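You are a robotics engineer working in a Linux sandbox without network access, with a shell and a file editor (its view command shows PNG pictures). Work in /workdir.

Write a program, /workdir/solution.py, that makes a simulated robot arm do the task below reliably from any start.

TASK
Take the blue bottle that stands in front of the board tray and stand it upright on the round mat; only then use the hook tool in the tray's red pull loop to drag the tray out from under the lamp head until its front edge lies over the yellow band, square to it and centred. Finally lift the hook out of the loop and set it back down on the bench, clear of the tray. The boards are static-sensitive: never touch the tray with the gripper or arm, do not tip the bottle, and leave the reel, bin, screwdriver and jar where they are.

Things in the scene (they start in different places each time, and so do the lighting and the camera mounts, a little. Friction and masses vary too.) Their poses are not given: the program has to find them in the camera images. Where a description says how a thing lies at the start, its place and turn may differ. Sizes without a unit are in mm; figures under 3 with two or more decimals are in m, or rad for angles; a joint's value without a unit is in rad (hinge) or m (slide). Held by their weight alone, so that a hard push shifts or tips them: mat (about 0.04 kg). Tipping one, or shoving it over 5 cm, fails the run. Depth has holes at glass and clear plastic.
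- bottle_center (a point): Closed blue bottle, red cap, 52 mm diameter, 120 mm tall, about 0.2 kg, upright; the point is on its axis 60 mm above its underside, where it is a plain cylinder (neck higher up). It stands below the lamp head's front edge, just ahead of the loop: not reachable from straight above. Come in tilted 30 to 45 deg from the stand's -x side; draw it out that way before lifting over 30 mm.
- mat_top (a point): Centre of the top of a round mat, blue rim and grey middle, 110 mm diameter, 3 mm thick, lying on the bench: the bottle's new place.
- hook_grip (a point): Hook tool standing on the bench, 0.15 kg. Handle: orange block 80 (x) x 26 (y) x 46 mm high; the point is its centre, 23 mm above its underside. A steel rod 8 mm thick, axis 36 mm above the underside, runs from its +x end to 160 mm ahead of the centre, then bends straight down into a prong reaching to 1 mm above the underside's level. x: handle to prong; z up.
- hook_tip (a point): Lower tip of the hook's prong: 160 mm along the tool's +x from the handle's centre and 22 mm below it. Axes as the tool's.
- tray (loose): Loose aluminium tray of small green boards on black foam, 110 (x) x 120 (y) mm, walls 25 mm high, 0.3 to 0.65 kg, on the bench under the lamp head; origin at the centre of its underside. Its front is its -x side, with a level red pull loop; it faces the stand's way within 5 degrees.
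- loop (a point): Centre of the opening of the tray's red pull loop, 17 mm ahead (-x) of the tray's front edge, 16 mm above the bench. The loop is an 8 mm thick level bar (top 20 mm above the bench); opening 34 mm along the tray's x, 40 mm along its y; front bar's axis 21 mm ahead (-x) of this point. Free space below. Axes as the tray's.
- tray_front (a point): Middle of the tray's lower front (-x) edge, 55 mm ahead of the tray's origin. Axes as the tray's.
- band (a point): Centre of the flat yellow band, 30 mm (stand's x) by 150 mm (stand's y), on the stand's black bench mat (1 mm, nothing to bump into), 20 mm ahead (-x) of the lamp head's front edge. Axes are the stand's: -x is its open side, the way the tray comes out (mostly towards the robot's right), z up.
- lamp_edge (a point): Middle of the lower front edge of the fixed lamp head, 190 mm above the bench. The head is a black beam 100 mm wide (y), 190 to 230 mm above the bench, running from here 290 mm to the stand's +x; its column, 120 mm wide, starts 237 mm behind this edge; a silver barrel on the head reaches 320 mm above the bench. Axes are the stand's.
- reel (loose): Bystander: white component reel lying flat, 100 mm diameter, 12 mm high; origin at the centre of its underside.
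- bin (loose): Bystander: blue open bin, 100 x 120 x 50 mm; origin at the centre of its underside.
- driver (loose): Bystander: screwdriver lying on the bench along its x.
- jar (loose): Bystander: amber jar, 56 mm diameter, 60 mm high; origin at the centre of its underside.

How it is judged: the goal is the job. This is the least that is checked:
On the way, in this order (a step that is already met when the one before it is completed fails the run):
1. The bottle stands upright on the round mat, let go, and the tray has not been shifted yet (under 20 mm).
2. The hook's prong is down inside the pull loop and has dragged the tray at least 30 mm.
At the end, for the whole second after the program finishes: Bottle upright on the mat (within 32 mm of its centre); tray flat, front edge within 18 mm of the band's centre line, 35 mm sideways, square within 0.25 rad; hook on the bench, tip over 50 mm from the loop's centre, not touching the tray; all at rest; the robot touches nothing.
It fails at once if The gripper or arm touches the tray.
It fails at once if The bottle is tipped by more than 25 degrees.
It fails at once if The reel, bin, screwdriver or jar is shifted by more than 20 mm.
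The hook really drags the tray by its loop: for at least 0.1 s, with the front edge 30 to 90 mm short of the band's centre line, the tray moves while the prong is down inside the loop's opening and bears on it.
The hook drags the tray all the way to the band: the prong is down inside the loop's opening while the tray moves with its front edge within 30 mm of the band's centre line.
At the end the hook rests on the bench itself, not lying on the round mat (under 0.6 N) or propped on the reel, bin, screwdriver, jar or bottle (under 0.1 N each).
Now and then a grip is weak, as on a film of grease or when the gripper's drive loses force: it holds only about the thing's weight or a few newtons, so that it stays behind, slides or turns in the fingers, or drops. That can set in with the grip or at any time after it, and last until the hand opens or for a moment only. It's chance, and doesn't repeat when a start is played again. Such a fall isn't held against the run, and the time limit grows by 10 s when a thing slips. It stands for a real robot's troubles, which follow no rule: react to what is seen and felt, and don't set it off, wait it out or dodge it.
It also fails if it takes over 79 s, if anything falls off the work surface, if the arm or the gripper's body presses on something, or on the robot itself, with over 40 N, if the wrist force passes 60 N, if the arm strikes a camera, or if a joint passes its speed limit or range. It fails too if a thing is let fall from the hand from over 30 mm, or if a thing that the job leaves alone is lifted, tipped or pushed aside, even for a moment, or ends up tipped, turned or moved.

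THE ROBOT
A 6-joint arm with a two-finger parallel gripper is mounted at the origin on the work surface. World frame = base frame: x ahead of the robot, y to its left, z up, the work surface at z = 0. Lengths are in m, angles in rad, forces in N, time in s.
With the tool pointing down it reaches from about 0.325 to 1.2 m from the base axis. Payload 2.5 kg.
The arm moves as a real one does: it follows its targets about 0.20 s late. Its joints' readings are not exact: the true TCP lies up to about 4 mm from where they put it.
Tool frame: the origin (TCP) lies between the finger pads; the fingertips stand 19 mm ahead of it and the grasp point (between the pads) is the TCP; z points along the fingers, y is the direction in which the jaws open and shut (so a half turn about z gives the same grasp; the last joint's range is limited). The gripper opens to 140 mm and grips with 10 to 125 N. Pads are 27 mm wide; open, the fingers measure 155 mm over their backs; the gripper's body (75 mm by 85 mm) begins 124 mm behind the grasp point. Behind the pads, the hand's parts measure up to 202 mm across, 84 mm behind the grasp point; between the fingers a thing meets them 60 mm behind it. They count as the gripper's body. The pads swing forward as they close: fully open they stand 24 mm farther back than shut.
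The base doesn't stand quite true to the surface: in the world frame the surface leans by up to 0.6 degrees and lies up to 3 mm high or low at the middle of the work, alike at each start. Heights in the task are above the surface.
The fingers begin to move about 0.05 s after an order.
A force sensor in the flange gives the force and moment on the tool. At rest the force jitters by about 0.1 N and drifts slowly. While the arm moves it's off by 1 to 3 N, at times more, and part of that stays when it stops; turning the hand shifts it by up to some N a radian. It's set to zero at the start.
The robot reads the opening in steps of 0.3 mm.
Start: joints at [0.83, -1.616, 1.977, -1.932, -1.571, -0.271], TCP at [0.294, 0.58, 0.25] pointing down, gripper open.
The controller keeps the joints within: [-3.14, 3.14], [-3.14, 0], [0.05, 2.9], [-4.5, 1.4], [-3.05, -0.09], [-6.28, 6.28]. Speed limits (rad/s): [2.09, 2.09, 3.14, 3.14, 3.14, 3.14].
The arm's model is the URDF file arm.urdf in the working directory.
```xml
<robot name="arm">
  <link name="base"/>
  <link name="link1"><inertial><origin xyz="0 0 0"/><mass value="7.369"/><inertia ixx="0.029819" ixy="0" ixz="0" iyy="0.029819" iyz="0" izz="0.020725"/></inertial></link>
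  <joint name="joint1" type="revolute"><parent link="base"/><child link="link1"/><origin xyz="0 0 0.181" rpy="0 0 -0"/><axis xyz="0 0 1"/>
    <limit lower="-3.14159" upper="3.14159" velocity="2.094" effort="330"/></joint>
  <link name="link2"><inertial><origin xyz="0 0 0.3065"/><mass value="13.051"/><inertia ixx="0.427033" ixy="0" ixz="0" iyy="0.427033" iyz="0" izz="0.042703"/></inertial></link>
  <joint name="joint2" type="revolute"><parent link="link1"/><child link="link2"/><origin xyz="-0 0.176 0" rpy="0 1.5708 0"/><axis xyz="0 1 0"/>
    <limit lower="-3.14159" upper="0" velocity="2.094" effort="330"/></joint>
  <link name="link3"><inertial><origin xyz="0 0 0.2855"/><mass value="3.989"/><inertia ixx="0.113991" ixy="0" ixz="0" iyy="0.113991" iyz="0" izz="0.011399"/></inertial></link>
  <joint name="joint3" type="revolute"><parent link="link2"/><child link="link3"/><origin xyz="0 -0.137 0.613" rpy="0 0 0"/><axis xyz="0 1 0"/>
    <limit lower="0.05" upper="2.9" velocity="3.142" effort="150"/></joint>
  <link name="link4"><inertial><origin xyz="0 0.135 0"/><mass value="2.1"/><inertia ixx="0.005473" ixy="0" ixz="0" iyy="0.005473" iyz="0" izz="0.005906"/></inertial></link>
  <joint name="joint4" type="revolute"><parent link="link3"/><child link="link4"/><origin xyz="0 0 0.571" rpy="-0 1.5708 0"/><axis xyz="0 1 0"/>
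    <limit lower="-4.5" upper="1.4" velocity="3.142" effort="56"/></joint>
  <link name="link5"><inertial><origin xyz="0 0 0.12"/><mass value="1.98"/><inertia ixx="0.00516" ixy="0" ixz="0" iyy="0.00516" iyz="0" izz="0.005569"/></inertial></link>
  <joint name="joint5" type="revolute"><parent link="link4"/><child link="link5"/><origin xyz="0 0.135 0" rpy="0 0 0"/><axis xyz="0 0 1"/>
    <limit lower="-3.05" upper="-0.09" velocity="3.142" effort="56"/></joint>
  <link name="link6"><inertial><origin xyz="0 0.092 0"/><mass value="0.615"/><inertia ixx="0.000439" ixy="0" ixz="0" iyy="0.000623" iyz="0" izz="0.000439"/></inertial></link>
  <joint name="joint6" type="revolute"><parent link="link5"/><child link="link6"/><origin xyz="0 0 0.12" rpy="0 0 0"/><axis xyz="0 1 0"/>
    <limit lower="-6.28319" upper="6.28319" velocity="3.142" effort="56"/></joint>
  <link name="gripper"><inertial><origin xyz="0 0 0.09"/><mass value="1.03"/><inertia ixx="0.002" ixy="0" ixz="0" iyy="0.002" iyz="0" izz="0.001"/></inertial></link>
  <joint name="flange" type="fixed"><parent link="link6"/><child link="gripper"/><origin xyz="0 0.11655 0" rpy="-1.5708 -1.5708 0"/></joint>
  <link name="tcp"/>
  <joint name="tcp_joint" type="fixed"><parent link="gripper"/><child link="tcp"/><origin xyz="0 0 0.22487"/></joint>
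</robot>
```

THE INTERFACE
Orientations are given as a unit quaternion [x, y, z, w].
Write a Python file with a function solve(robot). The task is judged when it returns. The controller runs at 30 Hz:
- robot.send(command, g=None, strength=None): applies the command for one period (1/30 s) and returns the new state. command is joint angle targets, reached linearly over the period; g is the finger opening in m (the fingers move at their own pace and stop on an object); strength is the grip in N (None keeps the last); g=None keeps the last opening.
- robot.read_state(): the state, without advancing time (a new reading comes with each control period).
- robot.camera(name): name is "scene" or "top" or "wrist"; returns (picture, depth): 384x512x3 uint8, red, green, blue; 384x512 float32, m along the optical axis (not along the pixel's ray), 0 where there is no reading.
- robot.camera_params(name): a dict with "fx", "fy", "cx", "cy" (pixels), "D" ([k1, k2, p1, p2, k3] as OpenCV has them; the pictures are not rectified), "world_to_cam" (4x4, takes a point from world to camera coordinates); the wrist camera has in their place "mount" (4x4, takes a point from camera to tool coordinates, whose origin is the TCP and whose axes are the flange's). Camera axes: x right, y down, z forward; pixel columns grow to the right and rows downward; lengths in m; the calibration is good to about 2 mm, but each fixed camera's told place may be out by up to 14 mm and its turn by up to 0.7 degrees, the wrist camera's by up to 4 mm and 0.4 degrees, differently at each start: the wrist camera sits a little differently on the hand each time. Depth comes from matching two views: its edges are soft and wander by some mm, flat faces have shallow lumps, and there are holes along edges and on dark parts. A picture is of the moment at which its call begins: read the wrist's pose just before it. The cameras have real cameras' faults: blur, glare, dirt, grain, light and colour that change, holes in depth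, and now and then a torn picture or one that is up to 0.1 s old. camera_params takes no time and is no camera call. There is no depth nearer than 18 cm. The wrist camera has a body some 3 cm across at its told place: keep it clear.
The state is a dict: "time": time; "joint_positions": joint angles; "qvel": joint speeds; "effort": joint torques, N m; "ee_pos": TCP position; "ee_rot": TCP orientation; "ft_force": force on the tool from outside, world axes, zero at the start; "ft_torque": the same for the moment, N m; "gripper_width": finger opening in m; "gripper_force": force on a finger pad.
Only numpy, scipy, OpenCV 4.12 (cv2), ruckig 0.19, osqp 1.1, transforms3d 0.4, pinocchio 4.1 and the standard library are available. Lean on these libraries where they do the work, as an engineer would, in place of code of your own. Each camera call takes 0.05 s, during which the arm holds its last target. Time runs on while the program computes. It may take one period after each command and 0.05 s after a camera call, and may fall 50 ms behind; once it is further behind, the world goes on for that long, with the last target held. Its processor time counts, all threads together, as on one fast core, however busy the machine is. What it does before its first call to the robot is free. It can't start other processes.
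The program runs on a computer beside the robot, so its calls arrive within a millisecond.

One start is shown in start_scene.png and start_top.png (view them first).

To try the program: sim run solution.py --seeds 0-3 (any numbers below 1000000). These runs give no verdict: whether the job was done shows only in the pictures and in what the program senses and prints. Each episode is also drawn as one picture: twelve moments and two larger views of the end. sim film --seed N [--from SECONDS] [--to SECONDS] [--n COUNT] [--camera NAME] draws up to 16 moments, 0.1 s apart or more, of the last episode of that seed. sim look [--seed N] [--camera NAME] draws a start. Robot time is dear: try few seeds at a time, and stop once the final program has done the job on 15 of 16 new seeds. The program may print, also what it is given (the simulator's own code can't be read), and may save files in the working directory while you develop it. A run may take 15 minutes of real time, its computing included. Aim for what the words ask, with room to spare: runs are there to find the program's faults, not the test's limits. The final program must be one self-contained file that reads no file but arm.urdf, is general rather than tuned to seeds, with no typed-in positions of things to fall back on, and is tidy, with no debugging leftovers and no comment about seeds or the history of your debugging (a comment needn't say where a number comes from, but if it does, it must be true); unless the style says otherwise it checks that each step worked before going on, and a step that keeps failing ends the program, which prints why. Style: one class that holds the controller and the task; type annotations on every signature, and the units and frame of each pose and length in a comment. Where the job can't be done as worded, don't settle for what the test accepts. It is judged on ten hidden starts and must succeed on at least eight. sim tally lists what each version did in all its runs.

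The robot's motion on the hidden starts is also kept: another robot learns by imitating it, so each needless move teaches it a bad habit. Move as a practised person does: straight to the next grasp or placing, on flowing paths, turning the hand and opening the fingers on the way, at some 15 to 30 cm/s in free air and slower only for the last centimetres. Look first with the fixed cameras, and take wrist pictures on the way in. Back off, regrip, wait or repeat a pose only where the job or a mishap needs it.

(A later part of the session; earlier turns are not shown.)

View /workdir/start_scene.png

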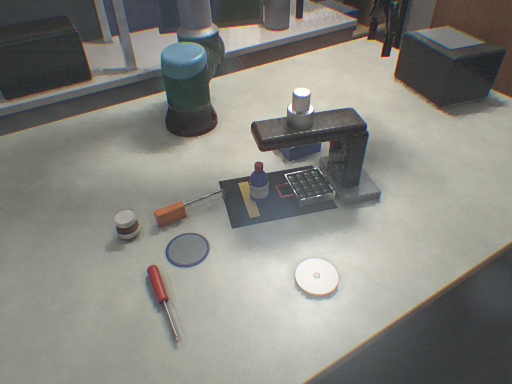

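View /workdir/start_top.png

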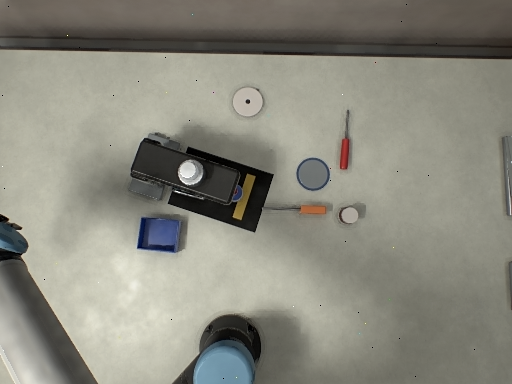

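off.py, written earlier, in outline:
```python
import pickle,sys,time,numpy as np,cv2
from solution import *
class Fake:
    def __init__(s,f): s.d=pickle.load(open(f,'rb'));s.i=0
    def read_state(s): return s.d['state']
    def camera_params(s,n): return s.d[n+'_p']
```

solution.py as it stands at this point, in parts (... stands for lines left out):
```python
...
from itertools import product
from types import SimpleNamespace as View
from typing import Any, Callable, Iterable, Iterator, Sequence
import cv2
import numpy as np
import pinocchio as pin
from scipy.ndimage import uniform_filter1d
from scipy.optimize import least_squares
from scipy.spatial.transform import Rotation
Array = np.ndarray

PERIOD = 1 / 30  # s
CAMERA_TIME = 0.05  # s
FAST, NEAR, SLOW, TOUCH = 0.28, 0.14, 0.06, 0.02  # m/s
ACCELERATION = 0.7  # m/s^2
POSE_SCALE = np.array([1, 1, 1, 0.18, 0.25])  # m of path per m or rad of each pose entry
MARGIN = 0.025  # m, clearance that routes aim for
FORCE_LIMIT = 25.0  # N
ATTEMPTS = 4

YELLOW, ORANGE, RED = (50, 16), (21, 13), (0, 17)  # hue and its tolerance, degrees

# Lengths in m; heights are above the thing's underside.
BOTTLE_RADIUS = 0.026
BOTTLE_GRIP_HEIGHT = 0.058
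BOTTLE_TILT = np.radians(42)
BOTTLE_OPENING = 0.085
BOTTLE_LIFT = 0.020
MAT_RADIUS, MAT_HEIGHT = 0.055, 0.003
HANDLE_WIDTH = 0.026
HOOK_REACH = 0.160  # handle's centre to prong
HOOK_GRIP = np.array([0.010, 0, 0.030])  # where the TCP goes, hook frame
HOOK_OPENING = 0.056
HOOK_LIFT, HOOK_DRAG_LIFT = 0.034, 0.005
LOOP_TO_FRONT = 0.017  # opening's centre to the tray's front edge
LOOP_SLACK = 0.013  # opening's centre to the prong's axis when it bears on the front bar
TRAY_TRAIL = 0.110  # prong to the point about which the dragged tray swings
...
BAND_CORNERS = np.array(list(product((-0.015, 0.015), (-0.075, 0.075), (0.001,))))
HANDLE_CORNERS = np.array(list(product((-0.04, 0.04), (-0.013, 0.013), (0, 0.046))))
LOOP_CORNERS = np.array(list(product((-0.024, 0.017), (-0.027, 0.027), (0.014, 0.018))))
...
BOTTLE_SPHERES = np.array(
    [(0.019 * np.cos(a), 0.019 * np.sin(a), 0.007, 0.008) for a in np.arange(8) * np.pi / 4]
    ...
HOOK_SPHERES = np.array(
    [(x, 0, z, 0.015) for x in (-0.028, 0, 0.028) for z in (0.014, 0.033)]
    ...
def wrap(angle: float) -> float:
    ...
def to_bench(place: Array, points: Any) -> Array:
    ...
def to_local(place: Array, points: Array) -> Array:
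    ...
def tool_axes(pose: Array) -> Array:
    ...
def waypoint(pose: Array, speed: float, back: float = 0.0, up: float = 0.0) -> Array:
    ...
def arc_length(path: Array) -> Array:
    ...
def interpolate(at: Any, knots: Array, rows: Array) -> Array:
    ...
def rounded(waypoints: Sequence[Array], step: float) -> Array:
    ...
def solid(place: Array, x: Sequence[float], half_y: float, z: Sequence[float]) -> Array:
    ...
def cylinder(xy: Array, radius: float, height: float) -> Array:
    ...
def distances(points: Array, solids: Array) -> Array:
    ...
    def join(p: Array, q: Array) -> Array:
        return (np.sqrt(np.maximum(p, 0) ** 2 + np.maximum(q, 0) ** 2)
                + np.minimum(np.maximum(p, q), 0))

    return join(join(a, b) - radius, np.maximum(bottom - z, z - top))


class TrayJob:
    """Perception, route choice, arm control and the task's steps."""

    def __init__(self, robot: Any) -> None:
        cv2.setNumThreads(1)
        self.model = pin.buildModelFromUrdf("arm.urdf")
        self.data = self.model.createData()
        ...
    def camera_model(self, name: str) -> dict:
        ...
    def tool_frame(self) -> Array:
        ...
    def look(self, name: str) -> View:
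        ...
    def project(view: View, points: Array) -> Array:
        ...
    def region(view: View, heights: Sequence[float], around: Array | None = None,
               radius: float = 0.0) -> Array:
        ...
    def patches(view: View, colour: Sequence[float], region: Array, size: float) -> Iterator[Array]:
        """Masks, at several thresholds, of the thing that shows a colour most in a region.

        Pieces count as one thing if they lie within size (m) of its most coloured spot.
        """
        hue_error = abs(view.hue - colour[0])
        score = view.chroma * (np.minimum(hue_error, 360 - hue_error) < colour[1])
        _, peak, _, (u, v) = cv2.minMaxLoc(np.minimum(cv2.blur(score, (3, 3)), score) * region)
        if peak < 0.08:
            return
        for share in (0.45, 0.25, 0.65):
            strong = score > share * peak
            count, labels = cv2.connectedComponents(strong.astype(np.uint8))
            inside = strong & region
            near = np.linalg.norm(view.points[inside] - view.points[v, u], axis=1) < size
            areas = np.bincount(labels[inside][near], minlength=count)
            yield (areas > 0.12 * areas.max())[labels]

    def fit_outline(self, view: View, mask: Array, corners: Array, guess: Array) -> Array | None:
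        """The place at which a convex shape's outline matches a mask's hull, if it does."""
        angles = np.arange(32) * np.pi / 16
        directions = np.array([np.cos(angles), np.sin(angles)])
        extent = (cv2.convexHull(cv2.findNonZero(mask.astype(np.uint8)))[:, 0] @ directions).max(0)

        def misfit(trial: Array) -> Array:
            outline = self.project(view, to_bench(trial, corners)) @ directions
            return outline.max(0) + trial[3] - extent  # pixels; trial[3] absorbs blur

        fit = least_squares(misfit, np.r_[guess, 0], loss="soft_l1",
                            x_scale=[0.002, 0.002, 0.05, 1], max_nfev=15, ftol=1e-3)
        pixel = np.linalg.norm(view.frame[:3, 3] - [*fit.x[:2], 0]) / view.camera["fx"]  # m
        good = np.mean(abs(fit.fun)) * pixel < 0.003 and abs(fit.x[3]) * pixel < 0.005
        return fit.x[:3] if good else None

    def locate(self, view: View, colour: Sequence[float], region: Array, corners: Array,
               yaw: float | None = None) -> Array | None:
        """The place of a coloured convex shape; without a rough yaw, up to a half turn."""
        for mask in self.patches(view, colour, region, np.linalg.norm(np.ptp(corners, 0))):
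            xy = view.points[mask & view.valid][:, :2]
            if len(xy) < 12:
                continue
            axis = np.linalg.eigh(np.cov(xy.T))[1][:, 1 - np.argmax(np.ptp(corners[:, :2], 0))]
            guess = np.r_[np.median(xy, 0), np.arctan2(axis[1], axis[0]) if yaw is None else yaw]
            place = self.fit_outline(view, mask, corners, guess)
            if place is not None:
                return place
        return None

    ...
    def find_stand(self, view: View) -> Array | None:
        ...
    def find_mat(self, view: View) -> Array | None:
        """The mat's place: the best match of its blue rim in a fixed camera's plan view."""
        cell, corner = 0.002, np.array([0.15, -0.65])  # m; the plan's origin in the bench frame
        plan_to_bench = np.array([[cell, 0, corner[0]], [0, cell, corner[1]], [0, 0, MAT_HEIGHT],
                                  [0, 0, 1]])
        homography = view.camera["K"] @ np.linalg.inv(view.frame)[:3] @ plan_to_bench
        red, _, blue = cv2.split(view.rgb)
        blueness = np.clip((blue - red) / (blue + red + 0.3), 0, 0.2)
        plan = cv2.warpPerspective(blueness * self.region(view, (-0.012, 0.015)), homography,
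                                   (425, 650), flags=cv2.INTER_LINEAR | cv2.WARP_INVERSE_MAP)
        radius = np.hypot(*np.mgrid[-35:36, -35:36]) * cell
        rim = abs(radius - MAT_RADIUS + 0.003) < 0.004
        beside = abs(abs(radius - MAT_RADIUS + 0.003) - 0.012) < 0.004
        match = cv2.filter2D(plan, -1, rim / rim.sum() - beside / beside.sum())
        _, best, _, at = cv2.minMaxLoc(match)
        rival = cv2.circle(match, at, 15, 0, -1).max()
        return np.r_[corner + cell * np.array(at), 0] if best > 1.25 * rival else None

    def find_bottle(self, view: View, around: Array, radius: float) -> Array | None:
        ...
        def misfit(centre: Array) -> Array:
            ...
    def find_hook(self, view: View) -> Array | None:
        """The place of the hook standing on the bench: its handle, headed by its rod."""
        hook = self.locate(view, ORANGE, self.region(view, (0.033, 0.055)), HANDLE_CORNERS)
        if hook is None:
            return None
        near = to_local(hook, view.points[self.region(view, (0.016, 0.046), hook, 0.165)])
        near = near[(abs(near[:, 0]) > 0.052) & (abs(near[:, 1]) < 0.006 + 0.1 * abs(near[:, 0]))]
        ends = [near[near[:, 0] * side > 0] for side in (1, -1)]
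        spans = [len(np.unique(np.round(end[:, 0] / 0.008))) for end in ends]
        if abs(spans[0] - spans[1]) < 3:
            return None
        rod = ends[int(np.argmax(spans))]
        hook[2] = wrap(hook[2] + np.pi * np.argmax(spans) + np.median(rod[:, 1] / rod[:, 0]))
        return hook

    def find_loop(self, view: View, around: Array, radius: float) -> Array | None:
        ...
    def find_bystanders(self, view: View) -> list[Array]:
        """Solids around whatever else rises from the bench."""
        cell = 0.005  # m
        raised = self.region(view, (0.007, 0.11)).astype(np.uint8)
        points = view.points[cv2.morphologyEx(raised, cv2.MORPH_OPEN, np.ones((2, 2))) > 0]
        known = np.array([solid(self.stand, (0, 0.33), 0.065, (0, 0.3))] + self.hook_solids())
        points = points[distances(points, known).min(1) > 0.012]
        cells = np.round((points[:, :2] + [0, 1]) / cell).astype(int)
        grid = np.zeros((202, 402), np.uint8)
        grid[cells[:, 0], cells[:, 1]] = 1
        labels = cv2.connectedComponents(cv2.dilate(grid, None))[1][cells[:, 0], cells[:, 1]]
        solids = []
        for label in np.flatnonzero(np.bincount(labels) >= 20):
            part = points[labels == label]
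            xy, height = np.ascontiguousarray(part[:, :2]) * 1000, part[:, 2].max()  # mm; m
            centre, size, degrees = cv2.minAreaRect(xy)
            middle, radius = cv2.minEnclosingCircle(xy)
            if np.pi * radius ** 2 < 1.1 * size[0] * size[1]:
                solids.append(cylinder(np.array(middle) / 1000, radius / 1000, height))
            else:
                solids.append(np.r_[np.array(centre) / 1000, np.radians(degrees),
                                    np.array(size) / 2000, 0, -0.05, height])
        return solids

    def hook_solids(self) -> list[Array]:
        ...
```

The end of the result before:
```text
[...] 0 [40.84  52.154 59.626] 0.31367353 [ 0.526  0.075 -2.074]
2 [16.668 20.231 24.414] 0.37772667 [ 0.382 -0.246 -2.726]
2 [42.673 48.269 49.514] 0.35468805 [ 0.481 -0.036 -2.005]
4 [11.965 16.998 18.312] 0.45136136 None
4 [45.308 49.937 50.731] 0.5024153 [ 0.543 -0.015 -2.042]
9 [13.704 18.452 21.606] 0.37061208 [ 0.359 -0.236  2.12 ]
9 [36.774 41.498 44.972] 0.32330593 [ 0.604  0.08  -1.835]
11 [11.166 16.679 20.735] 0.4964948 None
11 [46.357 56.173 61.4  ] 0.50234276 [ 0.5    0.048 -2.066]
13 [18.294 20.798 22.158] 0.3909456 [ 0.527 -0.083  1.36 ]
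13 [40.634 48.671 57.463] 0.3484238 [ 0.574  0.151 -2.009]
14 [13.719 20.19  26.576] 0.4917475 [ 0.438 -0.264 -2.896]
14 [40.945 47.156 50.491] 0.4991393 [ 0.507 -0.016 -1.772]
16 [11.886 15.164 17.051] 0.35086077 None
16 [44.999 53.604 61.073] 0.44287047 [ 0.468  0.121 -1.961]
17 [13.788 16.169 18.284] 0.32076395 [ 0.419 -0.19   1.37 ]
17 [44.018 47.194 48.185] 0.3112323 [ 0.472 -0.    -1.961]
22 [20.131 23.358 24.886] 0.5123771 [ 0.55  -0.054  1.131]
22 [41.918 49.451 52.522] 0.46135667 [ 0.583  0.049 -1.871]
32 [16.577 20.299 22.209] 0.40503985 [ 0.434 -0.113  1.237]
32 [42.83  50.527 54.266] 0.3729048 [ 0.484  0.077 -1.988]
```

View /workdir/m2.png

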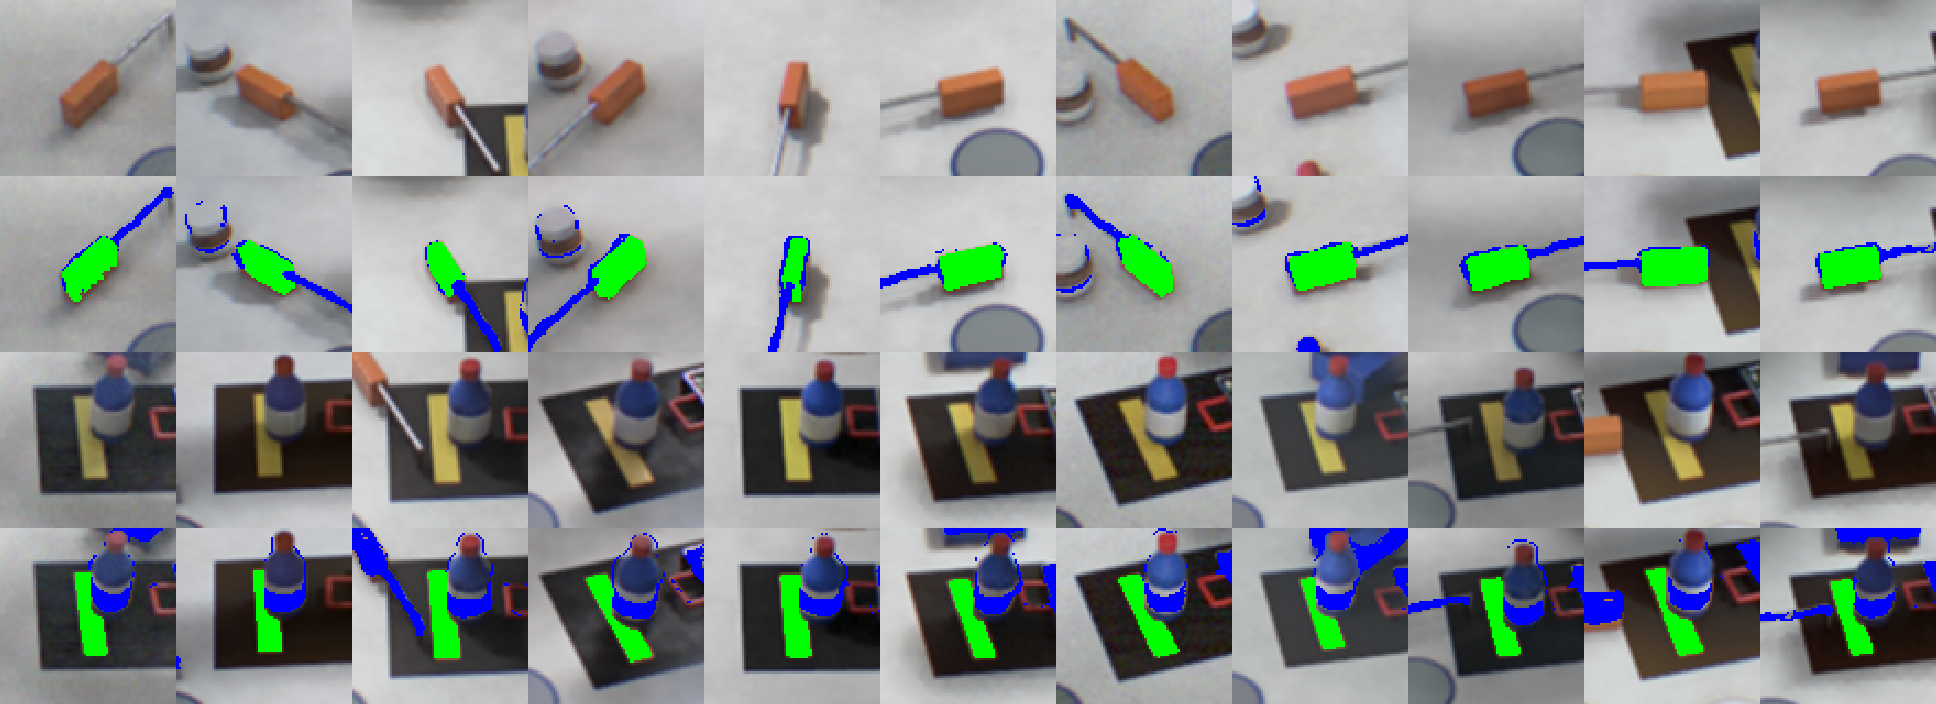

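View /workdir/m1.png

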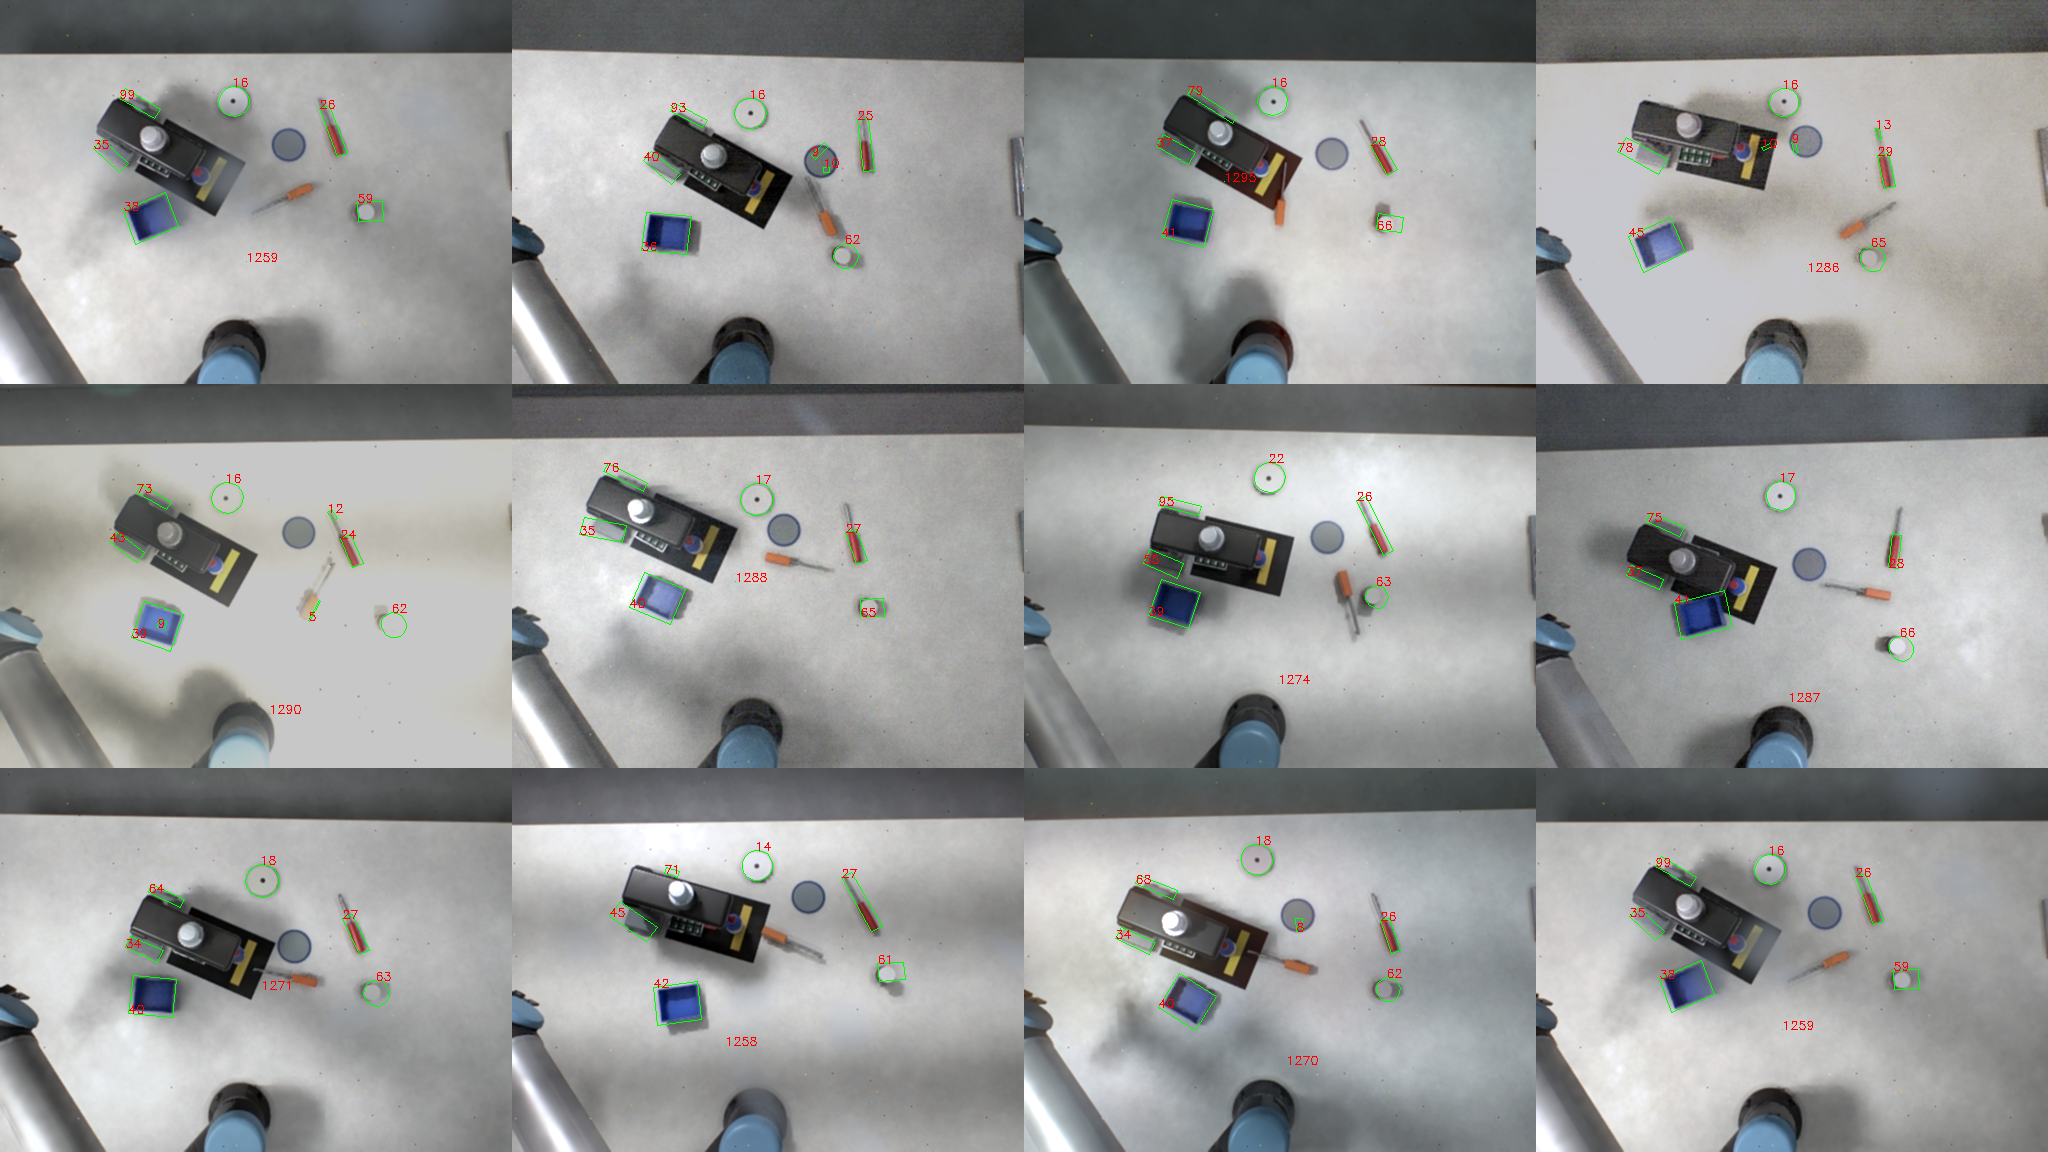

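```bash
cd /workdir; python3 - <<'E'
s=open('solution.py').read()
def rep(a,b):
    global s
    assert a in s,a
    s=s.replace(a,b)
rep("(0.45, 0.25, 0.65)","(0.35, 0.2, 0.55)")
rep('''guess: Array) -> Array | None:
        """The place at which a convex shape's outline matches a mask's hull, if it does."""''','''guess: Array) -> Array:
        """The place where a convex shape's outline best matches a mask's hull, and the misfit (m)."""''')
rep('''        good = np.mean(abs(fit.fun)) * pixel < 0.003 and abs(fit.x[3]) * pixel < 0.005
        return fit.x[:3] if good else None
''','''        return np.r_[fit.x[:3], (np.mean(abs(fit.fun)) + 0.3 * abs(fit.x[3])) * pixel]
''')
rep('''        for mask in self.patches(view, colour, region, np''','''        best, least = None, 0.0035  # m
        for mask in self.patches(view, colour, region, np''')
rep('''            place = self.fit_outline(view, mask, corners, guess)
            if place is not None:
                return place
        return None
''','''            fit = self.fit_outline(view, mask, corners, guess)
            if fit[3] < least:
                best, least = fit[:3], fit[3]
            if least < 0.0012:
                break
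        return best
''')
rep('''        raised = self.region(view, (0.007, 0.11)).astype(np.uint8)
        points = view.points[cv2.morphologyEx(raised, cv2.MORPH_OPEN, np.ones((2, 2))) > 0]
''','''        raised = self.region(view, (0.007, 0.11))
        points = view.points[raised & (cv2.blur(raised.astype(np.float32), (3, 3)) > 0.4)]
''')
rep('''            xy, height = np.ascontiguousarray(part[:, :2]) * 1000, part[:, 2].max()  # mm; m
''','''            height = part[:, 2].max()
            if height < 0.012:
                continue
            xy = part[part[:, 2] > height - 0.022, :2] * 1000  # mm
''')
rep('''        plan = cv2.warpPerspective(blueness * self.region(view, (-0.012, 0.015)), homography,
                                   (425, 650), flags=cv2.INTER_LINEAR | cv2.WARP_INVERSE_MAP)
''','''        plan = cv2.warpPerspective(blueness, homography, (425, 650),
                                   flags=cv2.INTER_LINEAR | cv2.WARP_INVERSE_MAP)
''')
rep('''        radius = np.hypot(*np.mgrid[-35:36, -35:36]) * cell
''','''        dy, dx = np.mgrid[-35:36, -35:36] * cell
        radius = np.hypot(dx, dy)
''')
rep('''        match = cv2.filter2D(plan, -1, rim / rim.sum() - beside / beside.sum())
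''','''        kernel = rim / rim.sum() - beside / beside.sum()
        quarters = [cv2.filter2D(plan, -1, kernel * np.rot90(dx > abs(dy), k)) for k in range(4)]
        match = np.sqrt(np.sqrt(np.prod(np.maximum(quarters, 0), 0)))
''')
rep("abs(near[:, 1]) < 0.006 + 0.1 *","abs(near[:, 1]) < 0.006 + 0.15 *")
s+='''
    def stand_solids(self) -> list[Array]:
        """Solids of the lamp, the tray and the bystanders."""
        return self.bystanders + [
            solid(self.stand, (0.02, 0.31), 0.05, (0.19, 0.23)),
            solid(self.stand, (0.09, 0.20), 0.04, (0.23, 0.32)),
            solid(self.stand, (0.257, 0.33), 0.06, (-0.05, 0.23)),
            solid(self.loop, (LOOP_TO_FRONT, LOOP_TO_FRONT + 0.11), 0.06, (-0.05, 0.025))]

    def bottle_solids(self) -> list[Array]:
        """Solids of the bottle where it stands."""
        return [cylinder(self.bottle, BOTTLE_RADIUS, 0.088), cylinder(self.bottle, 0.014, 0.123)]

    def survey(self) -> None:
        """Level the bench frame and find everything with the fixed cameras."""
        self.level = np.eye(3)
        top, scene, wrist = (self.look(name) for name in ("top", "scene", "wrist"))
        normal = (top.normal + scene.normal + 2 * wrist.normal) / 4
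        self.level = Rotation.from_rotvec(np.cross(normal, [0, 0, 1])).as_matrix()
        self.floor = self.floor_used = self.look("wrist").floor
        self.pose = self.measured_pose()

        stands = [(view, self.find_stand(view)) for view in (top, scene)]
        stands = [(view, stand) for view, stand in stands if stand is not None]
        if not stands:
            raise RuntimeError("the yellow band is not seen")
        self.stand = np.r_[np.mean([stand[:2] for _, stand in stands], 0), stands[0][1][2]]
        for view, stand in stands:
            view.frame[:2, 3] += self.stand[:2] - stand[:2]
            view.points[..., :2] += self.stand[:2] - stand[:2]

        under_lamp = to_bench(self.stand, [0.12, 0])
        self.mat = first_seen("mat", (self.find_mat(v) for v in (top, scene)))
        self.hook = first_seen("hook", (self.find_hook(v) for v in (top, scene)))
        self.bottle = first_seen("bottle", (self.find_bottle(v, self.stand, 0.1) for v in (scene, top)))
        loop = self.find_loop(scene, under_lamp, 0.08)
        # Until the wrist camera has measured the loop, its place only marks room to keep out of.
        self.loop = np.r_[under_lamp, self.stand[2]] if loop is None else loop
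        self.bystanders = self.find_bystanders(top)

    # ---------------------------------------------------------------- arm

    def measured_pose(self) -> Array:
        """The pose as the joints read now, its yaw within a half turn of the last target's."""
        tool = self.tool_frame()
        yaw = self.pose[3] + wrap(np.arctan2(tool[0, 1], -tool[1, 1]) - self.pose[3])
        return np.r_[tool[:3, 3] - [0, 0, self.floor_used], yaw, np.arcsin(tool[2, 0])]

    def inverse(self, pose: Array, joints: Array) -> Array:
        """The joint angles for a pose, starting from nearby ones."""
        goal = pin.SE3(self.level.T @ tool_axes(pose),
                       self.level.T @ (pose[:3] + [0, 0, self.floor_used]))
        for _ in range(30):
            jacobian = pin.computeFrameJacobian(self.model, self.data, joints, self.tcp)
            error = pin.log6(self.data.oMf[self.tcp].actInv(goal)).vector
            if error @ error < 1e-10:
                break
            step = np.linalg.solve(jacobian, error)
            joints = joints + step / max(1.0, abs(step).max() / 0.4)
        return joints

    def reachable(self, poses: Array) -> bool:
        """Whether the arm can pass through poses well within its range, not folded on itself."""
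        lower, upper = self.model.lowerPositionLimit + 0.12, self.model.upperPositionLimit - 0.12
        joints = self.joints
        for pose in poses:
            joints = self.inverse(pose, joints)
            if (joints < lower).any() or (joints > upper).any():
                return False
        return True

    def command(self, pose: Array) -> None:
        """Send a pose and the finger order for one period."""
        step = self.inverse(pose, self.joints) - self.joints
        excess = (abs(step) / (0.9 * PERIOD * self.model.velocityLimit)).max()
        self.pose, self.joints = pose, self.joints + step / max(1.0, excess)
        self.state = self.robot.send(self.joints, self.opening, self.strength)

    def settle(self) -> None:
        """Hold the target until the lagging arm has reached it."""
        for _ in range(12):
            if np.linalg.norm((self.measured_pose() - self.pose)[:3]) < 0.001:
                break
            self.command(self.pose)

    @staticmethod
    def timing(path: Array) -> Array:
        """The time (s) of each row of a path, under its speed limits and the acceleration limit."""
        steps = np.diff(path[:, :5], axis=0) * POSE_SCALE
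        lengths = np.linalg.norm(steps, axis=1) + 1e-9
        bends = np.linalg.norm(np.diff(steps / lengths[:, None], axis=0), axis=1) / lengths[1:]
        squared = np.r_[0, np.minimum(path[1:-1, 5] ** 2, ACCELERATION / (bends + 1e-6)), 0]
        gain = 2 * ACCELERATION * np.r_[0, np.cumsum(lengths)]
        squared = np.minimum.accumulate(squared - gain) + gain
        squared = np.minimum.accumulate((squared + gain)[::-1])[::-1] - gain
        speeds = np.sqrt(np.maximum(squared, 1e-12))
        return np.r_[0, np.cumsum(2 * lengths / (speeds[1:] + speeds[:-1]))]

    def follow(self, waypoints: Sequence[Array], watch: Callable[[View], None] | None = None,
               marks: Sequence[float] = (), touch: bool = False) -> None:
        """Move along waypoints in one flowing motion.

        At each mark (m from the start, or from the end if negative) watch is handed a wrist
        view, and may set self.shift to correct the rest of the path. With touch, the motion
        ends as soon as the load is felt to land.
        """
        path = rounded(waypoints, 0.001)
        lengths, times = arc_length(path), self.timing(path)
        clock = np.arange(-2 * PERIOD, times[-1] + 3 * PERIOD, PERIOD)
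        poses = uniform_filter1d(interpolate(clock, times, path[:, :5]), 5, axis=0, mode="nearest")
        due = sorted(np.interp([m if m >= 0 else lengths[-1] + m for m in marks], lengths, times))
        landing = np.interp(lengths[-1] - 0.007, lengths, times) if touch else np.inf
        self.shift, shift = np.zeros(5), np.zeros(5)
        forces, now = [self.state["ft_force"]], clock[0]
        while now < clock[-1]:
            looking = bool(due) and now >= due[0]
            # The target leads before a picture and catches up after it, so the arm flows on.
            now += PERIOD + looking * CAMERA_TIME / 2
            ease = PERIOD / np.clip((clock[-1] - now) / 3, PERIOD, 0.2)
            shift = shift + ease * (self.shift - shift)
            self.floor_used += ease * (self.floor - self.floor_used)
            self.command(interpolate(now, clock, poses) + shift)
            force = self.state["ft_force"]
            if now < landing:
                forces.append(force)
            elif force[2] - np.median(forces[-5:], 0)[2] > LANDING_FORCE:
                return self.command(self.measured_pose())
            if np.linalg.norm(force) > max(FORCE_LIMIT, np.linalg.norm(forces[0]) + 10):
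                self.command(self.measured_pose())
                raise RuntimeError("the hand met something")
            if self.held_width and self.state["gripper_width"] < self.held_width - 0.006:
                raise RuntimeError("the load slipped from the fingers")
            if looking:
                due.pop(0)
                watch(self.look("wrist"))
                now += CAMERA_TIME / 2

    def grip(self, width: float, strength: float) -> None:
        """Close on a thing of a known width (m) with a strength (N), and check that it is held."""
        self.opening, self.strength = 0.0, strength
        widths = []
        while len(widths) < 6 or (np.ptp(widths[-4:]) > 0.0005 and len(widths) < 60):
            self.command(self.pose)
            widths.append(self.state["gripper_width"])
        self.held_width = width
        if abs(widths[-1] - width) > 0.006:
            raise RuntimeError(f"the fingers closed to {widths[-1]:.3f} m, not {width:.3f} m")

    def release(self, opening: float) -> None:
        """Open the fingers to an opening (m), holding still until they are nearly there."""
        self.opening, self.held_width = opening, None
        for _ in range(45):
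            self.command(self.pose)
            if self.state["gripper_width"] > opening - 0.014:
                return
        raise RuntimeError("the fingers do not open")

    # ---------------------------------------------------------------- routes

    @staticmethod
    def hand_spheres(opening: float) -> Array:
        """Spheres (tool frame) that cover the hand, wrist and camera at an opening (m)."""
        finger = [(opening / 2 + 0.001, z, 0.013) for z in (0.006, -0.016, -0.038)]
        finger += [(opening / 2 + 0.016, -0.068, 0.018), (opening / 4 + 0.035, -0.10, 0.02),
                   (0.046, -0.135, 0.02)]
        return np.array([(0, side * y, z, r) for y, z, r in finger for side in (1, -1)]
                        + [(0, 0, -0.155, 0.046), (0, 0, -0.21, 0.046), (0, 0, -0.27, 0.05),
                           (0, 0, -0.34, 0.07), (0.077, 0.01, -0.205, 0.022)])

    def loaded_spheres(self, spheres: Array, grip: Any, tilt: float, width: float) -> Array:
        """Spheres (tool frame) of the hand and a thing held at grip (m, the thing's frame)."""
        centres = (spheres[:, :3] - grip) @ tool_axes(np.array([0, 0, 0, 0, tilt]))
        return np.vstack([self.hand_spheres(width), np.c_[centres, spheres[:, 3]]])

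    @staticmethod
    def crowding(poses: Array, spheres: Array, solids: Sequence[Array]) -> float:
        """The detour (m) it is worth to spare spheres (tool frame) their nearness to solids."""
        centres = spheres[:, :3] @ tool_axes(poses).transpose(0, 2, 1) + poses[:, None, :3]
        gaps = distances(centres.reshape(-1, 3).astype(np.float32), np.array(solids, np.float32))
        gaps = (gaps - np.tile(spheres[:, 3:], (len(poses), 1))).min(0)
        return float(np.sum(np.maximum(1 - gaps / MARGIN, 0) ** 4))

    def choose(self, routes: Iterable[list[Array]], spheres: Array,
               solids: Sequence[Array]) -> list[Array]:
        """The reachable route that best joins shortness with clearance."""
        best, least = None, np.inf
        routes = list(routes)
        lengths = [arc_length(np.array(route))[-1] for route in routes]
        for i in np.argsort(lengths):
            if lengths[i] >= least:
                break
            path = rounded(routes[i], 0.015)
            cost = lengths[i] + self.crowding(path, spheres, solids)
            if cost < least and self.reachable(np.vstack([path[3::3], path[-1:]])):
                best, least = routes[i], cost
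        if least > BLOCKED:
            raise RuntimeError("there is no clear way")
        return best

    @staticmethod
    def detours(heads: Sequence[list[Array]], tails: Sequence[list[Array]],
                rises: Sequence[float]) -> Iterator[list[Array]]:
        """Routes from each head to each tail: straight, or bowed sideways and up (m) between."""
        bows = [(0, 0)] + [(r * np.cos(a), r * np.sin(a))
                           for r in (0.05, 0.11) for a in np.arange(6) * np.pi / 3]
        for head, tail, bow, rise in product(heads, tails, bows, rises):
            middle = (head[-1] + tail[0])[:5] / 2 + [*bow, rise, 0, 0]
            yield head + [waypoint(middle, FAST)] + tail

    def hook_pose(self, tip: Array, yaw: float, lift: float) -> Array:
        """The pose that holds the hook level at a yaw and lift (m), its prong at tip (bench xy)."""
        xy = to_bench(np.r_[tip[:2], yaw], self.hook_grip[:2] - [HOOK_REACH, 0])
        return np.r_[xy, self.hook_grip[2] + lift, yaw, self.hook_tilt]

    def nearest_yaw(self, yaw: float) -> float:
        """The same heading, within a half turn of the hand's."""
        return self.pose[3] + wrap(yaw - self.pose[3])

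    # ---------------------------------------------------------------- bottle

    def take_bottle(self) -> None:
        """Come in tilted from the stand's open side and grip the bottle."""
        goal = np.r_[self.bottle[:2], BOTTLE_GRIP_HEIGHT, self.nearest_yaw(self.stand[2]), BOTTLE_TILT]
        bottles, stands = [], []

        def watch(view: View) -> None:
            bottle = self.find_bottle(view, goal, 0.05)
            if bottle is None:
                return
            bottles.append(np.r_[bottle[:2], view.floor])
            *self.bottle[:2], self.floor = np.median(bottles, 0)
            self.shift[:2] = self.bottle[:2] - goal[:2]
            band = self.region(view, (-0.008, 0.008), self.stand, 0.1)
            stand = self.locate(view, YELLOW, band, BAND_CORNERS, self.stand[2])
            if stand is not None:
                stands.append(stand)

        self.opening = BOTTLE_OPENING
        tail = [waypoint(goal, FAST, back=0.19), waypoint(goal, NEAR, back=0.11),
                waypoint(goal, NEAR, back=0.03), waypoint(goal, SLOW)]
        routes = self.detours([[waypoint(self.pose, FAST)]], [tail], (0, 0.05, 0.11))
        self.follow(self.choose(routes, self.hand_spheres(self.opening), self.stand_solids() + self.hook_solids()),
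                    watch, (-0.115, -0.085, -0.055))
        if not bottles:
            raise RuntimeError("the wrist camera does not see the bottle")
        if stands:
            stand = np.median(stands, 0)
            for thing in [self.mat, self.hook, self.loop] + self.bystanders:
                thing[:2] += stand[:2] - self.stand[:2]
            self.stand = stand
        self.grip(2 * BOTTLE_RADIUS, 40.0)

    def place_bottle(self) -> None:
        """Draw the bottle out from under the lamp head and stand it on the mat."""
        start = self.pose
        goal = np.r_[self.mat[:2], start[2] + MAT_HEIGHT, start[3:]]
        lifted = [waypoint(start, SLOW), waypoint(start, NEAR, back=0.012, up=BOTTLE_LIFT - 0.009)]
        heads = []
        for (x, y), up in product(((-0.04, 0), (-0.025, -0.08), (-0.025, 0.08)), (BOTTLE_LIFT, 0.062)):
            out = np.r_[to_bench(start[[0, 1, 3]], [x, y]), start[2:]]
            heads.append(lifted + [waypoint(out, FAST, up=height) for height in sorted({BOTTLE_LIFT, up})])
        tails = [[waypoint(goal, NEAR, up=up), waypoint(goal, TOUCH, up=0.003), waypoint(goal, TOUCH, up=-0.004)]
                 for up in (BOTTLE_LIFT, 0.06)]
        spheres = self.loaded_spheres(BOTTLE_SPHERES, [0, 0, BOTTLE_GRIP_HEIGHT], BOTTLE_TILT, 2 * BOTTLE_RADIUS)

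        def watch(view: View) -> None:
            pass

        self.follow(self.choose(self.detours(heads, tails, (0, 0.03)), spheres, self.stand_solids() + self.hook_solids()),
                    watch, (0, 0.04, -0.04), touch=True)
        self.bottle = np.r_[goal[:2], 0]
        self.release(BOTTLE_OPENING)

    # ---------------------------------------------------------------- hook

    def take_hook(self) -> None:
        """Grip the handle, leaning back from the prong so that the wrist camera sees it."""
        yaw = self.nearest_yaw(self.hook[2])
        self.hook_grip = HOOK_GRIP.copy()
        for self.hook_tilt in np.radians([24, 20, 16, 12, 8]):
            goal = self.hook_pose(to_bench(self.hook, [HOOK_REACH, 0]), yaw, 0)
            if self.reachable(np.linspace(self.pose, goal, 6)):
                break
        hooks = []

        def watch(view: View) -> None:
            hook = self.find_hook(view)
            if hook is not None and abs(wrap(hook[2] - yaw)) < 0.3:
                hooks.append(np.r_[hook[:2], yaw + wrap(hook[2] - yaw), view.floor])
                *self.hook[:], self.floor = np.median(hooks, 0)
                self.shift = self.hook_pose(to_bench(self.hook, [HOOK_REACH, 0]), self.hook[2], 0) - goal

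        heads = [[waypoint(self.pose, NEAR), waypoint(self.pose, FAST, back=back)] for back in (0.08, 0.12)]
        tail = [waypoint(goal, FAST, up=0.13), waypoint(goal, NEAR, up=0.08), waypoint(goal, SLOW)]
        solids = self.stand_solids() + self.bottle_solids()
        self.follow(self.choose(self.detours(heads, [tail], (0, 0.05)), self.hand_spheres(self.opening), solids),
                    watch, (0.06, -0.085, -0.06, -0.035))
        self.grip(HANDLE_WIDTH, 80.0)

    def pull_tray(self) -> None:
        """Lower the prong into the loop and drag the tray to the band."""
        yaw = self.nearest_yaw(self.stand[2])
        goal = self.hook_pose(self.loop, yaw, 0)
        before = self.hook_pose(to_bench(self.loop, [-0.09, 0]), yaw, 0)
        heads = [[waypoint(self.pose, SLOW), waypoint(self.pose, FAST, up=up)] for up in (HOOK_LIFT, 0.08, 0.14)]
        tail = [waypoint(before, NEAR, up=HOOK_LIFT), waypoint(goal, SLOW, up=HOOK_LIFT), waypoint(goal, SLOW, up=HOOK_DRAG_LIFT)]
        spheres = self.loaded_spheres(HOOK_SPHERES, self.hook_grip, self.hook_tilt, HANDLE_WIDTH)
        loops = []

        def watch(view: View) -> None:
            loop = self.find_loop(view, self.loop, 0.06)
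            if loop is not None:
                loops.append(loop)
                self.loop = np.median(loops, 0)
                self.shift = self.hook_pose(self.loop, yaw, 0) - goal

        self.follow(self.choose(self.detours(heads, [tail], (0, 0.05)), spheres, self.stand_solids() + self.bottle_solids()),
                    watch, (-0.08, -0.06, -0.04))
        end = self.hook_pose(to_bench(self.stand, [-0.03, 0]), yaw, 0)
        self.follow([waypoint(self.pose, SLOW), waypoint(end, 0.1, up=HOOK_DRAG_LIFT)], id, (0, 0.05))
        self.settle()
        self.look("wrist"); self.look("scene")
        up = self.hook_pose(to_bench(self.stand, [-0.022, 0]), yaw, HOOK_LIFT)
        park = self.hook_pose(to_bench(self.stand, [-0.1, 0]), yaw, 0)
        self.follow([waypoint(self.pose, SLOW), waypoint(up, NEAR), waypoint(park, NEAR, up=HOOK_LIFT),
                     waypoint(park, TOUCH, up=0.003), waypoint(park, TOUCH, up=-0.004)], id, (-0.03,), touch=True)
        self.release(HOOK_OPENING)
        self.follow([waypoint(self.pose, NEAR), waypoint(self.pose, FAST, back=0.07)])
        self.settle()
        self.look("wrist"); self.look("scene"); self.look("top")

    def run(self) -> None:
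        self.survey()
        self.take_bottle()
        self.place_bottle()
        self.take_hook()
        self.pull_tray()


def solve(robot: Any) -> None:
    """Entry point."""
    TrayJob(robot).run()
'''
rep("FORCE_LIMIT = 25.0  # N","BLOCKED = 4.0  # m, a route's length plus crowding above which it counts as blocked\nFORCE_LIMIT, LANDING_FORCE = 25.0, 3.0  # N")
rep('''class TrayJob:''','''def first_seen(name: str, places: Iterable[Array | None]) -> Array:
    """The first of several tries at a thing's place that found it."""
    for place in places:
        if place is not None:
            return place
    raise RuntimeError(f"the {name} is not seen")


class TrayJob:''')
open('solution.py','w').write(s)
E
cat > devtail.py <<'E'


import pickle as _pk, time as _tm, traceback as _tb
np.set_printoptions(precision=4,suppress=True,linewidth=200)
class _Rec:
    def __init__(s,r): s.r=r; s.ticks=[]; s.pics=[]
    def read_state(s): return s.r.read_state()
    def camera_params(s,n): return s.r.camera_params(n)
    def camera(s,n):
        st=s.job.state; p=s.r.camera(n); s.pics.append((n,st,p,s.job.level,s.stage)); return p
    def send(s,q,g=None,strength=None):
        st=s.r.send(q,g,strength); s.ticks.append((s.job.pose.copy(),q,g,st,s.stage,s.job.floor_used)); return st
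def solve(robot):
    r=_Rec(robot); r.stage=''; j=r.job=TrayJob(r)
    def wrapf(n):
        f=getattr(j,n)
        def g(*a,**k):
            r.stage=n; print('%.2f'%robot.read_state()['time'],n); return f(*a,**k)
        setattr(j,n,g)
    for n in ('survey','take_bottle','place_bottle','take_hook','enter_loop','pull_tray','park_hook','recover_bottle','recover_hook','finish'):
        if hasattr(j,n): wrapf(n)
    ch=j.choose
    def choose(routes,sp,so,*a):
        t=_tm.process_time(); b=ch(routes,sp,so,*a); p=rounded(b,.015)
        print('      route len %.3f crowd %.3f cpu %.3f'%(arc_length(p)[-1],j.crowding(p,sp,so),_tm.process_time()-t)); return b
    j.choose=choose
    if '_fault' in globals(): _fault(j,r)
    try: j.run()
    except Exception: print(_tb.format_exc())
    finally:
        print('end %.2f'%j.state['time'])
        try:
            r.stage='audit'; v=j.look('scene'); t=j.look('top')
        finally:
            _pk.dump(dict(ticks=r.ticks,pics=r.pics,params={n:robot.camera_params(n) for n in j.cameras},
                job={k:v for k,v in vars(j).items() if isinstance(v,(np.ndarray,float,list))}),open('data/last.pkl','wb'))
E
cat > go.sh <<'E'
cat solution.py $FAULT devtail.py > dev.py
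for s in "$@"; do sim run dev.py --seeds $s; mv data/last.pkl data/r$s.pkl; done
E
OMP_NUM_THREADS=1 python3 off.py | cut -c1-150; python3 - <<'E'
from off import *
j=TrayJob(Fake('data/s0.pkl'));j.survey();print(j.pose,j.inverse(j.pose,j.joints+.05),j.joints)
E
```

```text
0 top [0.536 0.079 1.066] mat [-168.5 -219.1  -61.1] hook [-268.2  -97.6   52.2] bot [ 25.    6.6 -61.1] loop None [ 0.491 -0.203  1.978] 0.013 0.158
0 sce [0.525 0.074 1.071] mat [-166.7 -215.6  -61.3] hook [-262.8  -89.8   55.8] bot [ 29.3  13.6 -61.3] loop None  0.014 0.236
2 top [ 0.494 -0.04   1.077] mat [-127.7 -189.   -61.7] hook [-238.3  -17.   -39.3] bot [ 16.2   4.6 -61.7] loop None [ 0.396 -0.258  0.391] 0.006 0.1
2 sce [ 0.481 -0.036  1.132] mat [-134.2 -179.   -64.9] hook [-231.6   -0.   -38.5] bot [ 28.1   6.9 -64.9] loop [104.5   8.2  -5.6]  0.006 0.140
4 top [ 0.549 -0.004  1.076] mat [-149.2 -160.8  -61.6] hook [-92.2  95.3 -67.5] bot [ 31.9   0.3 -61.6] loop None [ 0.422 -0.04  -0.102] 0.007 0.154
4 sce [ 0.542 -0.014  1.099] mat [-148.9 -161.2  -63. ] hook [-88.7  99.6 -68.1] bot [ 32.6   1.9 -63. ] loop [100.6  -1.3  -4.4]  0.005 0.135
9 top [0.627 0.08  1.324] mat [-169.4  -88.6  -75.9] hook [-370.9  165.  -136.6] bot [ 17.7  -1.1 -75.9] loop None [ 0.377 -0.24  -1.059] 0.006 0.135
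9 sce [0.603 0.08  1.307] mat [-166.2  -97.2  -74.9] hook [-369.3  155.4 -138.9] bot [ 20.9  -2.  -74.9] loop [104.    3.7   3.5]  0.005 0.121
11 top [0.493 0.059 1.062] mat None hook [-292.9  -27.6  -93.1] bot [ 33.3   1.7 -60.8] loop None [ 0.375 -0.21  -0.563] 0.006 0.130
11 sce [0.5   0.048 1.074] mat [-155.5 -230.2  -61.5] hook [-292.   -17.6  -94.9] bot [ 32.4   6.2 -61.5] loop [91.4 14.7 -2.5]  0.006 0.133
13 top [0.591 0.161 1.134] mat [-211.4 -159.5  -65. ] hook [-233.2  -60.1 -168.1] bot [ 29.8   9.8 -65. ] loop None [ 0.547 -0.076 -1.8  ] 0.007 0.115
13 sce [0.573 0.149 1.128] mat [-207.8 -161.3  -64.6] hook [-229.5  -57.5 -171.3] bot [ 30.3  13.  -64.6] loop [92.1 16.2 -9.6]  0.006 0.138
14 top [ 0.509 -0.012  1.365] mat [-174.9 -121.6  -78.2] hook [-257.8   12.5  119.7] bot [ 23.7  -0.4 -78.2] loop None [ 0.444 -0.262 -2.828] 0.007 0.
14 sce [ 0.507 -0.016  1.34 ] mat [-173.6 -128.1  -76.8] hook [-256.8    9.2  118.1] bot [ 26.4   4.7 -76.8] loop [102.4   1.4   4.6]  0.005 0.128
16 top [0.455 0.1   1.181] mat [-165.7 -145.2  -67.7] hook [-401.1 -131.2   10.2] bot [ 20.2   7.6 -67.7] loop None [ 0.424 -0.32   1.359] 0.006 0.148
16 sce [0.468 0.12  1.188] mat [-164.4 -143.7  -68.1] hook [-395.1 -123.3   13.3] bot [ 21.9   8.4 -68.1] loop [103.3 -13.7   0.7]  0.008 0.175
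17 top [0.453 0.01  1.171] mat [-129.5 -114.5  -67.1] hook [-196.8  -24.9    9.6] bot [ 20.3 -10.  -67.1] loop None [ 0.399 -0.181  1.338] 0.007 0.101
17 sce [ 0.473 -0.001  1.184] mat [-131.1 -114.9  -67.9] hook [-194.1  -22.    15.6] bot [ 28.1 -10.8 -67.9] loop [92.4 -3.2  2.7]  0.006 0.113
22 top [0.59  0.038 1.283] mat [-183.7 -154.7  -73.5] hook [-110.    -0.1  172.7] bot [ 21.   -0.2 -73.5] loop None [ 0.559 -0.068 -1.985] 0.006 0.223
22 sce [0.582 0.05  1.248] mat [-178.6 -165.1  -71.5] hook [-108.8   -2.9  169.8] bot [ 20.8   3.5 -71.5] loop [98.7  7.7  5.2]  0.011 0.205
32 top [0.489 0.101 1.15 ] mat [-133.7 -192.3  -65.9] hook [-195.6  -34.1    4.6] bot [ 29.2  -4.2 -65.9] loop None [ 0.44  -0.092  1.231] 0.010 0.175
32 sce [0.484 0.076 1.168] mat [-136.8 -188.7  -66.9] hook [-192.9  -26.7    9.2] bot [ 28.1  -0.  -66.9] loop [102.2   7.   -0.4]  0.009 0.195
[ 0.294  0.581  0.247  1.101 -0.007] [ 0.472 -0.024 -0.496 -0.113 -0.378  4.896] [ 0.83  -1.616  1.977 -1.932 -1.571 -0.271]
```

```bash
cd /workdir; python3 - <<'E'
s=open('solution.py').read()
s=s.replace('''            jacobian = pin.computeFrameJacobian(self.model, self.data, joints, self.tcp)
''','''            jacobian = pin.computeFrameJacobian(self.model, self.data, joints, self.tcp, pin.LOCAL)
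            pin.framesForwardKinematics(self.model, self.data, joints)
''')
open('solution.py','w').write(s)
E
OMP_NUM_THREADS=1 python3 - <<'E'
from off import *
import cProfile,pstats
j=TrayJob(Fake('data/s0.pkl'));j.survey();print(j.pose,j.inverse(j.pose,j.joints+.05),j.joints)
pin.framesForwardKinematics(j.model,j.data,j.joints);print(j.data.oMf[j.tcp],tool_axes(j.pose),j.tool_frame(),j.model.lowerPositionLimit,j.model.velocityLimit)
cProfile.run('j.survey()','p');pstats.Stats('p').sort_stats('cumtime').print_stats(16)
E
```

```text
[ 0.294  0.581  0.247  1.101 -0.007] [ 0.828 -1.616  1.977 -1.931 -1.568 -0.273] [ 0.83  -1.616  1.977 -1.932 -1.571 -0.271]
  R =
    0.452692     0.891667 -4.15126e-06
    0.891667    -0.452692 -1.50917e-05
 -1.5336e-05  3.13036e-06           -1
  p = 0.294269  0.57958 0.250201
 [[ 0.453  0.892 -0.003]
 [ 0.892 -0.453 -0.006]
 [-0.007  0.    -1.   ]] [[ 0.453  0.892 -0.     0.294]
 [ 0.892 -0.453 -0.008  0.581]
 [-0.007  0.003 -1.     0.246]
 [ 0.     0.     0.     1.   ]] [-3.142 -3.142  0.05  -4.5   -3.05  -6.283] [2.094 2.094 3.142 3.142 3.142 3.142]
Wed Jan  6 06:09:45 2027    p

         43139 function calls (43065 primitive calls) in 0.233 seconds

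   Ordered by: cumulative time
   List reduced from 321 to 16 due to restriction <16>

   ncalls  tottime  percall  cumtime  percall filename:lineno(function)
        1    0.000    0.000    0.233    0.233 {built-in method builtins.exec}
        1    0.000    0.000    0.233    0.233 <string>:1(<module>)
        1    0.005    0.005    0.233    0.233 /workdir/solution.py:437(survey)
        3    0.000    0.000    0.113    0.038 /workdir/solution.py:155(first_seen)
        4    0.007    0.002    0.097    0.024 /workdir/solution.py:303(locate)
        2    0.001    0.000    0.070    0.035 /workdir/solution.py:456(<genexpr>)
        1    0.009    0.009    0.070    0.070 /workdir/solution.py:333(find_mat)
       12    0.001    0.000    0.061    0.005 /workdir/solution.py:288(fit_outline)
        4    0.055    0.014    0.055    0.014 {filter2D}
        2    0.001    0.001    0.053    0.027 /workdir/solution.py:322(find_stand)
        2    0.000    0.000    0.031    0.015 /workdir/solution.py:457(<genexpr>)
        1    0.001    0.001    0.031    0.031 /workdir/solution.py:373(find_hook)
```

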